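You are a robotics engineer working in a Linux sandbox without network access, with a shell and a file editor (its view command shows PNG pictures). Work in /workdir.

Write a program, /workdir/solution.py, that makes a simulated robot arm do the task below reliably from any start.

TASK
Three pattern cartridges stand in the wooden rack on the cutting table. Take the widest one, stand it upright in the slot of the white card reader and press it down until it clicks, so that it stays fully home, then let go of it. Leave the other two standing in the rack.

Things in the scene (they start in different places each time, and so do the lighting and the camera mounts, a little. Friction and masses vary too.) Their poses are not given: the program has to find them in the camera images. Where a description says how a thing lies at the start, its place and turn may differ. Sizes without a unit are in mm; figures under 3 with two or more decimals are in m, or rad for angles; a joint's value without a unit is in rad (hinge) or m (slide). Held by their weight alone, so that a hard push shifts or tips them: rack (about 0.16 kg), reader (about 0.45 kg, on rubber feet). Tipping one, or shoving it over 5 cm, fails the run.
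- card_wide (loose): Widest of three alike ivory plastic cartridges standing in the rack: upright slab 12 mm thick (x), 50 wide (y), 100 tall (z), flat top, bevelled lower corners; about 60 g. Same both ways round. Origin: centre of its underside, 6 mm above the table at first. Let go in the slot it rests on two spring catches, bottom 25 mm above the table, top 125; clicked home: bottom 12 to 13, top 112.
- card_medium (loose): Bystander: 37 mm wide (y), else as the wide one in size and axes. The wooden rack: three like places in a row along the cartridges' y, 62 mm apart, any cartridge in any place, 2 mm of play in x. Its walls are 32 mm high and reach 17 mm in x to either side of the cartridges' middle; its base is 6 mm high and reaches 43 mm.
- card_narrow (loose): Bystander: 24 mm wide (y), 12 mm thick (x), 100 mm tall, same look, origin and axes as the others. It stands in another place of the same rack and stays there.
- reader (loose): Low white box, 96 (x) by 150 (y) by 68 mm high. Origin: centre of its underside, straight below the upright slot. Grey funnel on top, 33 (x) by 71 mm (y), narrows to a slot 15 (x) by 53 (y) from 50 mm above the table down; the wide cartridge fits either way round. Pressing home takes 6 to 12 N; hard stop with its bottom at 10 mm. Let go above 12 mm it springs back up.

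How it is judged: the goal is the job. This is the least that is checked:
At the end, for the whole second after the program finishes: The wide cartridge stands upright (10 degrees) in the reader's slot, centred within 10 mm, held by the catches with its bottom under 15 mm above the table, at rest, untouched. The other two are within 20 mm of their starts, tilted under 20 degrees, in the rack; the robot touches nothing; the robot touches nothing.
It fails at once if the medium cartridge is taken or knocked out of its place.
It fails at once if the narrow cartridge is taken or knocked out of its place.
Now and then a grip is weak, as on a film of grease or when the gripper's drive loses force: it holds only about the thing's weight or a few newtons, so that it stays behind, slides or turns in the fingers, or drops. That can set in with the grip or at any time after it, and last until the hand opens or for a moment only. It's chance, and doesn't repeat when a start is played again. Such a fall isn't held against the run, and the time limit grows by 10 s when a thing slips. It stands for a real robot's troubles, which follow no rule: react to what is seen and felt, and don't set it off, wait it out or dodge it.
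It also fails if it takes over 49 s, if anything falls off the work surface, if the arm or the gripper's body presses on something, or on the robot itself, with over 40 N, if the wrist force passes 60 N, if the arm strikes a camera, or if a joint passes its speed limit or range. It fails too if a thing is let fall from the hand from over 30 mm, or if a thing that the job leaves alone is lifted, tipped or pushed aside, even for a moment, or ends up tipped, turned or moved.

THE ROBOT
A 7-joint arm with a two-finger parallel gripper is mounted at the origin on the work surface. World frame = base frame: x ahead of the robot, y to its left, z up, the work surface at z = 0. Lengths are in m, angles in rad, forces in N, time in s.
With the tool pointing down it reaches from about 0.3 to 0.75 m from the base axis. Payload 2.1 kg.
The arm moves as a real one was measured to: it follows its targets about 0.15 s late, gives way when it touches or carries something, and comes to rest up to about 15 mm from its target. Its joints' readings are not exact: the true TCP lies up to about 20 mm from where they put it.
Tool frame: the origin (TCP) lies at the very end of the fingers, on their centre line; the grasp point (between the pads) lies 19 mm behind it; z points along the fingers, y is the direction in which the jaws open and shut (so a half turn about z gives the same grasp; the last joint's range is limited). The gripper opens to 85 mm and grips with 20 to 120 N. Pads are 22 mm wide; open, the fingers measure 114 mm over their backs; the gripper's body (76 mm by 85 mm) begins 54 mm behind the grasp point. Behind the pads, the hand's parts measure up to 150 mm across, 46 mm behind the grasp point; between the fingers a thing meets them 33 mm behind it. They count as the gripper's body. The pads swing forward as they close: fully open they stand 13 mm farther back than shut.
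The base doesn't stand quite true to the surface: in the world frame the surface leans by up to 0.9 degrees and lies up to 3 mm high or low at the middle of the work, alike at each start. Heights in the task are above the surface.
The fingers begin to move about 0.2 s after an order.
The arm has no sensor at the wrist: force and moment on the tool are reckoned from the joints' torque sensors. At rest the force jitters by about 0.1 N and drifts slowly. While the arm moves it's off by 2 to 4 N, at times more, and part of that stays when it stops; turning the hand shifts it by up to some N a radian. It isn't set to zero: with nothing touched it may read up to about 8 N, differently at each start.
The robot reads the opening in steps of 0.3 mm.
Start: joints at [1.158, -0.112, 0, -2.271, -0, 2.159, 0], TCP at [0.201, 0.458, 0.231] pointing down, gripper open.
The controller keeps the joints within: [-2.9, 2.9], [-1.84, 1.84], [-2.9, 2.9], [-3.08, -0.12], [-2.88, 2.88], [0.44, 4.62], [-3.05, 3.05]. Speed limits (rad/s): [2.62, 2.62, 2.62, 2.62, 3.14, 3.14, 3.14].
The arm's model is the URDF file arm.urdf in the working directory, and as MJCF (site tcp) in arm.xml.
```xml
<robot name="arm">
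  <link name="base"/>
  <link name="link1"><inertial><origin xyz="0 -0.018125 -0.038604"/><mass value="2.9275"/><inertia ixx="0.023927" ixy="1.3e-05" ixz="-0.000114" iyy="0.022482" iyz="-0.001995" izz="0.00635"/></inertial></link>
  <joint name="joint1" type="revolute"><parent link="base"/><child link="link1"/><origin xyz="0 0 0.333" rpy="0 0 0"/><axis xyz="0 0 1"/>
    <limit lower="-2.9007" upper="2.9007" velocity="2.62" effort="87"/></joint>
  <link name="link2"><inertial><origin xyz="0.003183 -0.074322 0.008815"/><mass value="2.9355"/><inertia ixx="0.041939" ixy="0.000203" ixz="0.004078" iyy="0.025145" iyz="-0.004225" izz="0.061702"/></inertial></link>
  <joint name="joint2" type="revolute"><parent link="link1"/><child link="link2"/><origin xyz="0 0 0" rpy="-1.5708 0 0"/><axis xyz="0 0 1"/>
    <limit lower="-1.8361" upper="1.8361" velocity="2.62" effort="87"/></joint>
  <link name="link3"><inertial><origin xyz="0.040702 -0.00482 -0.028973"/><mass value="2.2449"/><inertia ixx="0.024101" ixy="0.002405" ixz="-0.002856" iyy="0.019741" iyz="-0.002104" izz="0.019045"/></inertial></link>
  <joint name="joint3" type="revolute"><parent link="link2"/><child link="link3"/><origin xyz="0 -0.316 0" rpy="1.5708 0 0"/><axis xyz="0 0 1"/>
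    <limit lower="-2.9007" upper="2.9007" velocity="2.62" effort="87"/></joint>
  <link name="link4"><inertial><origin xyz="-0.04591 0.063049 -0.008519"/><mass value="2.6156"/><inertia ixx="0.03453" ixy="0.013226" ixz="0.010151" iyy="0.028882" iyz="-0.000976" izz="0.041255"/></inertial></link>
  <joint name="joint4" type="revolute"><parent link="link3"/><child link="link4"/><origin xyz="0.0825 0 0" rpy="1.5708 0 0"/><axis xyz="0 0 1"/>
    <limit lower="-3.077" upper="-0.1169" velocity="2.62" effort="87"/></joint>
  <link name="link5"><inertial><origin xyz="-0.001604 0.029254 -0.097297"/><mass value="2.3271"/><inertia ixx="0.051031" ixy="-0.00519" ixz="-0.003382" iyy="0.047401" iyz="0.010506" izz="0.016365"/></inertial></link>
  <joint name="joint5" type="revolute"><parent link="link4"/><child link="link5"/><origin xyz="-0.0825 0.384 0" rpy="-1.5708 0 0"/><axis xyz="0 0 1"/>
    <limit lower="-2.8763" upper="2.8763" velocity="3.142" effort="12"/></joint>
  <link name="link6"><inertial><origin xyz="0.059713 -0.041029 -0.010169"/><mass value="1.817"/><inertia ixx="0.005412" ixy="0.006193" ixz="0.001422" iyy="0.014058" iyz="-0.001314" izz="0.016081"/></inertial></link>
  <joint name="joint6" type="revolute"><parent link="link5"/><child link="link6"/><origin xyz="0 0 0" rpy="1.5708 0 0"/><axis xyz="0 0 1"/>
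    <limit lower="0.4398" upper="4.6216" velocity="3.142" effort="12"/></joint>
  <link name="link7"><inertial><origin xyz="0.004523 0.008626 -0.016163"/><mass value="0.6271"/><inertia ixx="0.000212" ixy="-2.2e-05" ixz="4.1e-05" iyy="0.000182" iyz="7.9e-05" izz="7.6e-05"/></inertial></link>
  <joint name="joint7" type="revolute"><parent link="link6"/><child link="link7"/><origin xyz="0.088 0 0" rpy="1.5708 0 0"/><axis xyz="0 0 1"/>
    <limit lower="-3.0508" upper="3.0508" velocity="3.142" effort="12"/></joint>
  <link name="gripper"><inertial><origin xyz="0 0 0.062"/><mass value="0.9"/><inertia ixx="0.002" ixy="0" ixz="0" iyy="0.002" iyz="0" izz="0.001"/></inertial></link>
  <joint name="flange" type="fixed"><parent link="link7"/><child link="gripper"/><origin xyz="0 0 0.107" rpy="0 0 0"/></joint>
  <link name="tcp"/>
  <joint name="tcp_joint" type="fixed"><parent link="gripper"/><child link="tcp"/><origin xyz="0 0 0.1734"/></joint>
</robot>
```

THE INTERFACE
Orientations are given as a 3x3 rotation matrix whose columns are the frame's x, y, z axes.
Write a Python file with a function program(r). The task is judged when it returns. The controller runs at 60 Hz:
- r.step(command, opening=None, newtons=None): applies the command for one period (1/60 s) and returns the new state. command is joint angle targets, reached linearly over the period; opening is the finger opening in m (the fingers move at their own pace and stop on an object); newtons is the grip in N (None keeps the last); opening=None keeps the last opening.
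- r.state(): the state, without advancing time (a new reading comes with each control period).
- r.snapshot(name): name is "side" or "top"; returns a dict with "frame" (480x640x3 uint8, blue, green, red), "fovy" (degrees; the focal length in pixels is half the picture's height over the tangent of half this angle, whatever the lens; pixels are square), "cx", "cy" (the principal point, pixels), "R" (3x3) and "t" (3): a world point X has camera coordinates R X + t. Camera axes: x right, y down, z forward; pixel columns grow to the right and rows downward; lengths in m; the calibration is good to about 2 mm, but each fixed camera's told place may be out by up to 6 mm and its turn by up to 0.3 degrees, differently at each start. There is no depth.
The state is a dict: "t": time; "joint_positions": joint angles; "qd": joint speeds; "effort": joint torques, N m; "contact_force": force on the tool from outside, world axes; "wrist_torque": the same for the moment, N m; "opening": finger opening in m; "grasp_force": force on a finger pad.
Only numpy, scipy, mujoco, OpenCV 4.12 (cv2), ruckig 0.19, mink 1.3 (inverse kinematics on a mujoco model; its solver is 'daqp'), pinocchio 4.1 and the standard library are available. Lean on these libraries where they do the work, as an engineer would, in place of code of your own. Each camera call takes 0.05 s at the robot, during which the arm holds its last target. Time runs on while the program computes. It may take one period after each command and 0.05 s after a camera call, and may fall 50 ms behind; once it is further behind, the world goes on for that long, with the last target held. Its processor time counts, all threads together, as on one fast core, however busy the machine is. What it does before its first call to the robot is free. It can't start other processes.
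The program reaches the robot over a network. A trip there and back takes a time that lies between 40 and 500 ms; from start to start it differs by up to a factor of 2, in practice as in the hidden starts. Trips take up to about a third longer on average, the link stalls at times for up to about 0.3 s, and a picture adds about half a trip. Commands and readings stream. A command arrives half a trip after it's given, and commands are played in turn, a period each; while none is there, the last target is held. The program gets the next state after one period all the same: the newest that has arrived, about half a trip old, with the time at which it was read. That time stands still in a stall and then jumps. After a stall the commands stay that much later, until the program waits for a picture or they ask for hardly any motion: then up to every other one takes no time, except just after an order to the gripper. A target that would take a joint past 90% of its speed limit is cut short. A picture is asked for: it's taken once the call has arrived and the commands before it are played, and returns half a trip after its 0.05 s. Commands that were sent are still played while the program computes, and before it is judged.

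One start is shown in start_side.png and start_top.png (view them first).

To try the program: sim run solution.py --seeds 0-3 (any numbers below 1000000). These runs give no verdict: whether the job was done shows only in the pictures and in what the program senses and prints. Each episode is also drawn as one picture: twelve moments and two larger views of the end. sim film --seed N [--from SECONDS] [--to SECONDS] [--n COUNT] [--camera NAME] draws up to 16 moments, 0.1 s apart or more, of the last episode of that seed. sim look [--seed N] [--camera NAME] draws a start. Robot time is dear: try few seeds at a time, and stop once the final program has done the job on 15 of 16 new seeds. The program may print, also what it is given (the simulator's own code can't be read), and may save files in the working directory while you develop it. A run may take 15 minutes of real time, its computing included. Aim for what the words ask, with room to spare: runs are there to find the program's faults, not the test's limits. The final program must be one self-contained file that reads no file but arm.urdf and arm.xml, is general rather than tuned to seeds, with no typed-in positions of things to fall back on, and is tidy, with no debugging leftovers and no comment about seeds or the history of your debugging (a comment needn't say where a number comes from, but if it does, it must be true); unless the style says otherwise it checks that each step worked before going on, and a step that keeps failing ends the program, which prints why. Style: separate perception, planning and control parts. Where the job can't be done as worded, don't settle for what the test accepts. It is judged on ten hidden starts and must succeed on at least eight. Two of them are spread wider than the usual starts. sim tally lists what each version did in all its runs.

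View /workdir/start_side.png

View /workdir/start_top.png

```bash
cd /workdir; ls -la; cat arm.xml; sim --help; nproc; python -V
```

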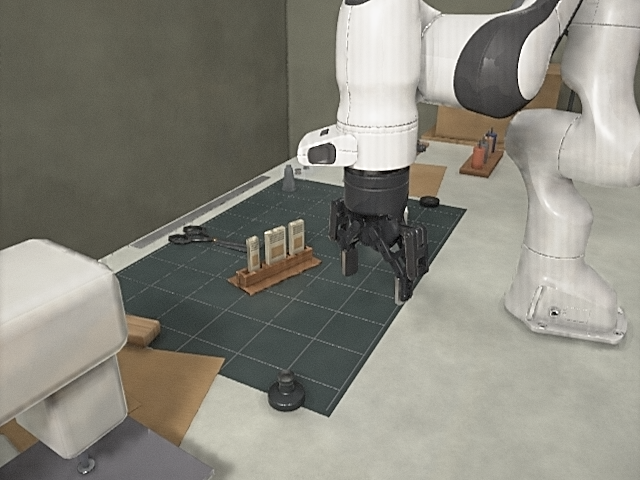

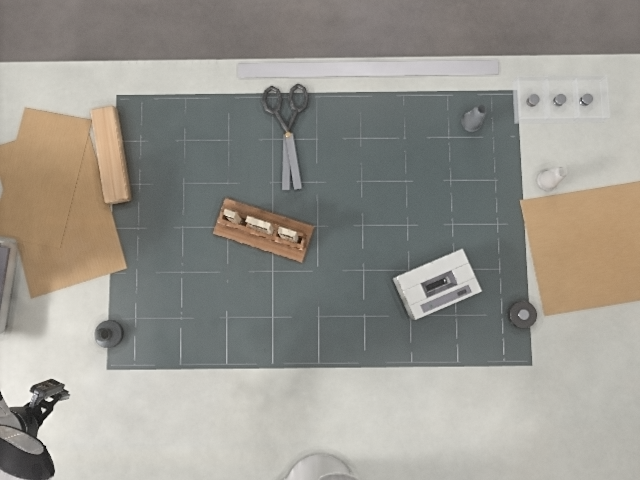

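```text
total 780
drwxr-xr-x  3 agent agent   4096 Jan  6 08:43 .
drwxr-xr-x 23 root  root    4096 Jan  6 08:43 ..
-rw-r--r--  1 agent agent   3548 Jan  1  1970 arm.urdf
-rw-r--r--  1 agent agent   2521 Jan  1  1970 arm.xml
drwxr-xr-x  2 agent agent   4096 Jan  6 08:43 pics
-rw-r--r--  1 agent agent 429286 Jan  1  1970 start_side.png
-rw-r--r--  1 agent agent 345373 Jan  1  1970 start_top.png
<mujoco model="arm">
  <compiler angle="radian" eulerseq="XYZ"/>
  <worldbody>
    <body name="link1" pos="0 0 0.333" euler="0 0 0">
      <joint name="joint1" axis="0 0 1" range="-2.9007 2.9007" armature="0.135"/>
      <inertial pos="0 -0.018125 -0.038604" mass="2.9275" fullinertia="0.023927 0.022482 0.00635 1.3e-05 -0.000114 -0.001995"/>
      <body name="link2" pos="0 0 0" euler="-1.5708 0 0">
        <joint name="joint2" axis="0 0 1" range="-1.8361 1.8361" armature="0.271"/>
        <inertial pos="0.003183 -0.074322 0.008815" mass="2.9355" fullinertia="0.041939 0.025145 0.061702 0.000203 0.004078 -0.004225"/>
        <body name="link3" pos="0 -0.316 0" euler="1.5708 0 0">
          <joint name="joint3" axis="0 0 1" range="-2.9007 2.9007" armature="0.0984"/>
          <inertial pos="0.040702 -0.00482 -0.028973" mass="2.2449" fullinertia="0.024101 0.019741 0.019045 0.002405 -0.002856 -0.002104"/>
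          <body name="link4" pos="0.0825 0 0" euler="1.5708 0 0">
            <joint name="joint4" axis="0 0 1" range="-3.077 -0.1169" armature="0.0771"/>
            <inertial pos="-0.04591 0.063049 -0.008519" mass="2.6156" fullinertia="0.03453 0.028882 0.041255 0.013226 0.010151 -0.000976"/>
            <body name="link5" pos="-0.0825 0.384 0" euler="-1.5708 0 0">
              <joint name="joint5" axis="0 0 1" range="-2.8763 2.8763" armature="0.0378"/>
              <inertial pos="-0.001604 0.029254 -0.097297" mass="2.3271" fullinertia="0.051031 0.047401 0.016365 -0.00519 -0.003382 0.010506"/>
              <body name="link6" pos="0 0 0" euler="1.5708 0 0">
                <joint name="joint6" axis="0 0 1" range="0.4398 4.6216" armature="0.0402"/>
                <inertial pos="0.059713 -0.041029 -0.010169" mass="1.817" fullinertia="0.005412 0.014058 0.016081 0.006193 0.001422 -0.001314"/>
                <body name="link7" pos="0.088 0 0" euler="1.5708 0 0">
                  <joint name="joint7" axis="0 0 1" range="-3.0508 3.0508" armature="0.0228"/>
                  <inertial pos="0.004523 0.008626 -0.016163" mass="0.6271" fullinertia="0.000212 0.000182 7.6e-05 -2.2e-05 4.1e-05 7.9e-05"/>
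                  <body name="gripper" pos="0 0 0.107" euler="0 0 0">
                    <inertial pos="0 0 0.062" mass="0.9" diaginertia="0.002 0.002 0.001"/>
                    <site name="tcp" pos="0 0 0.1734"/>
                  </body>
                </body>
              </body>
            </body>
          </body>
        </body>
      </body>
    </body>
  </worldbody>
</mujoco>usage: sim [-h] {run,look,film,tally} ...

positional arguments:
  {run,look,film,tally}

options:
  -h, --help            show this help message and exit
4
Python 3.13.15
```

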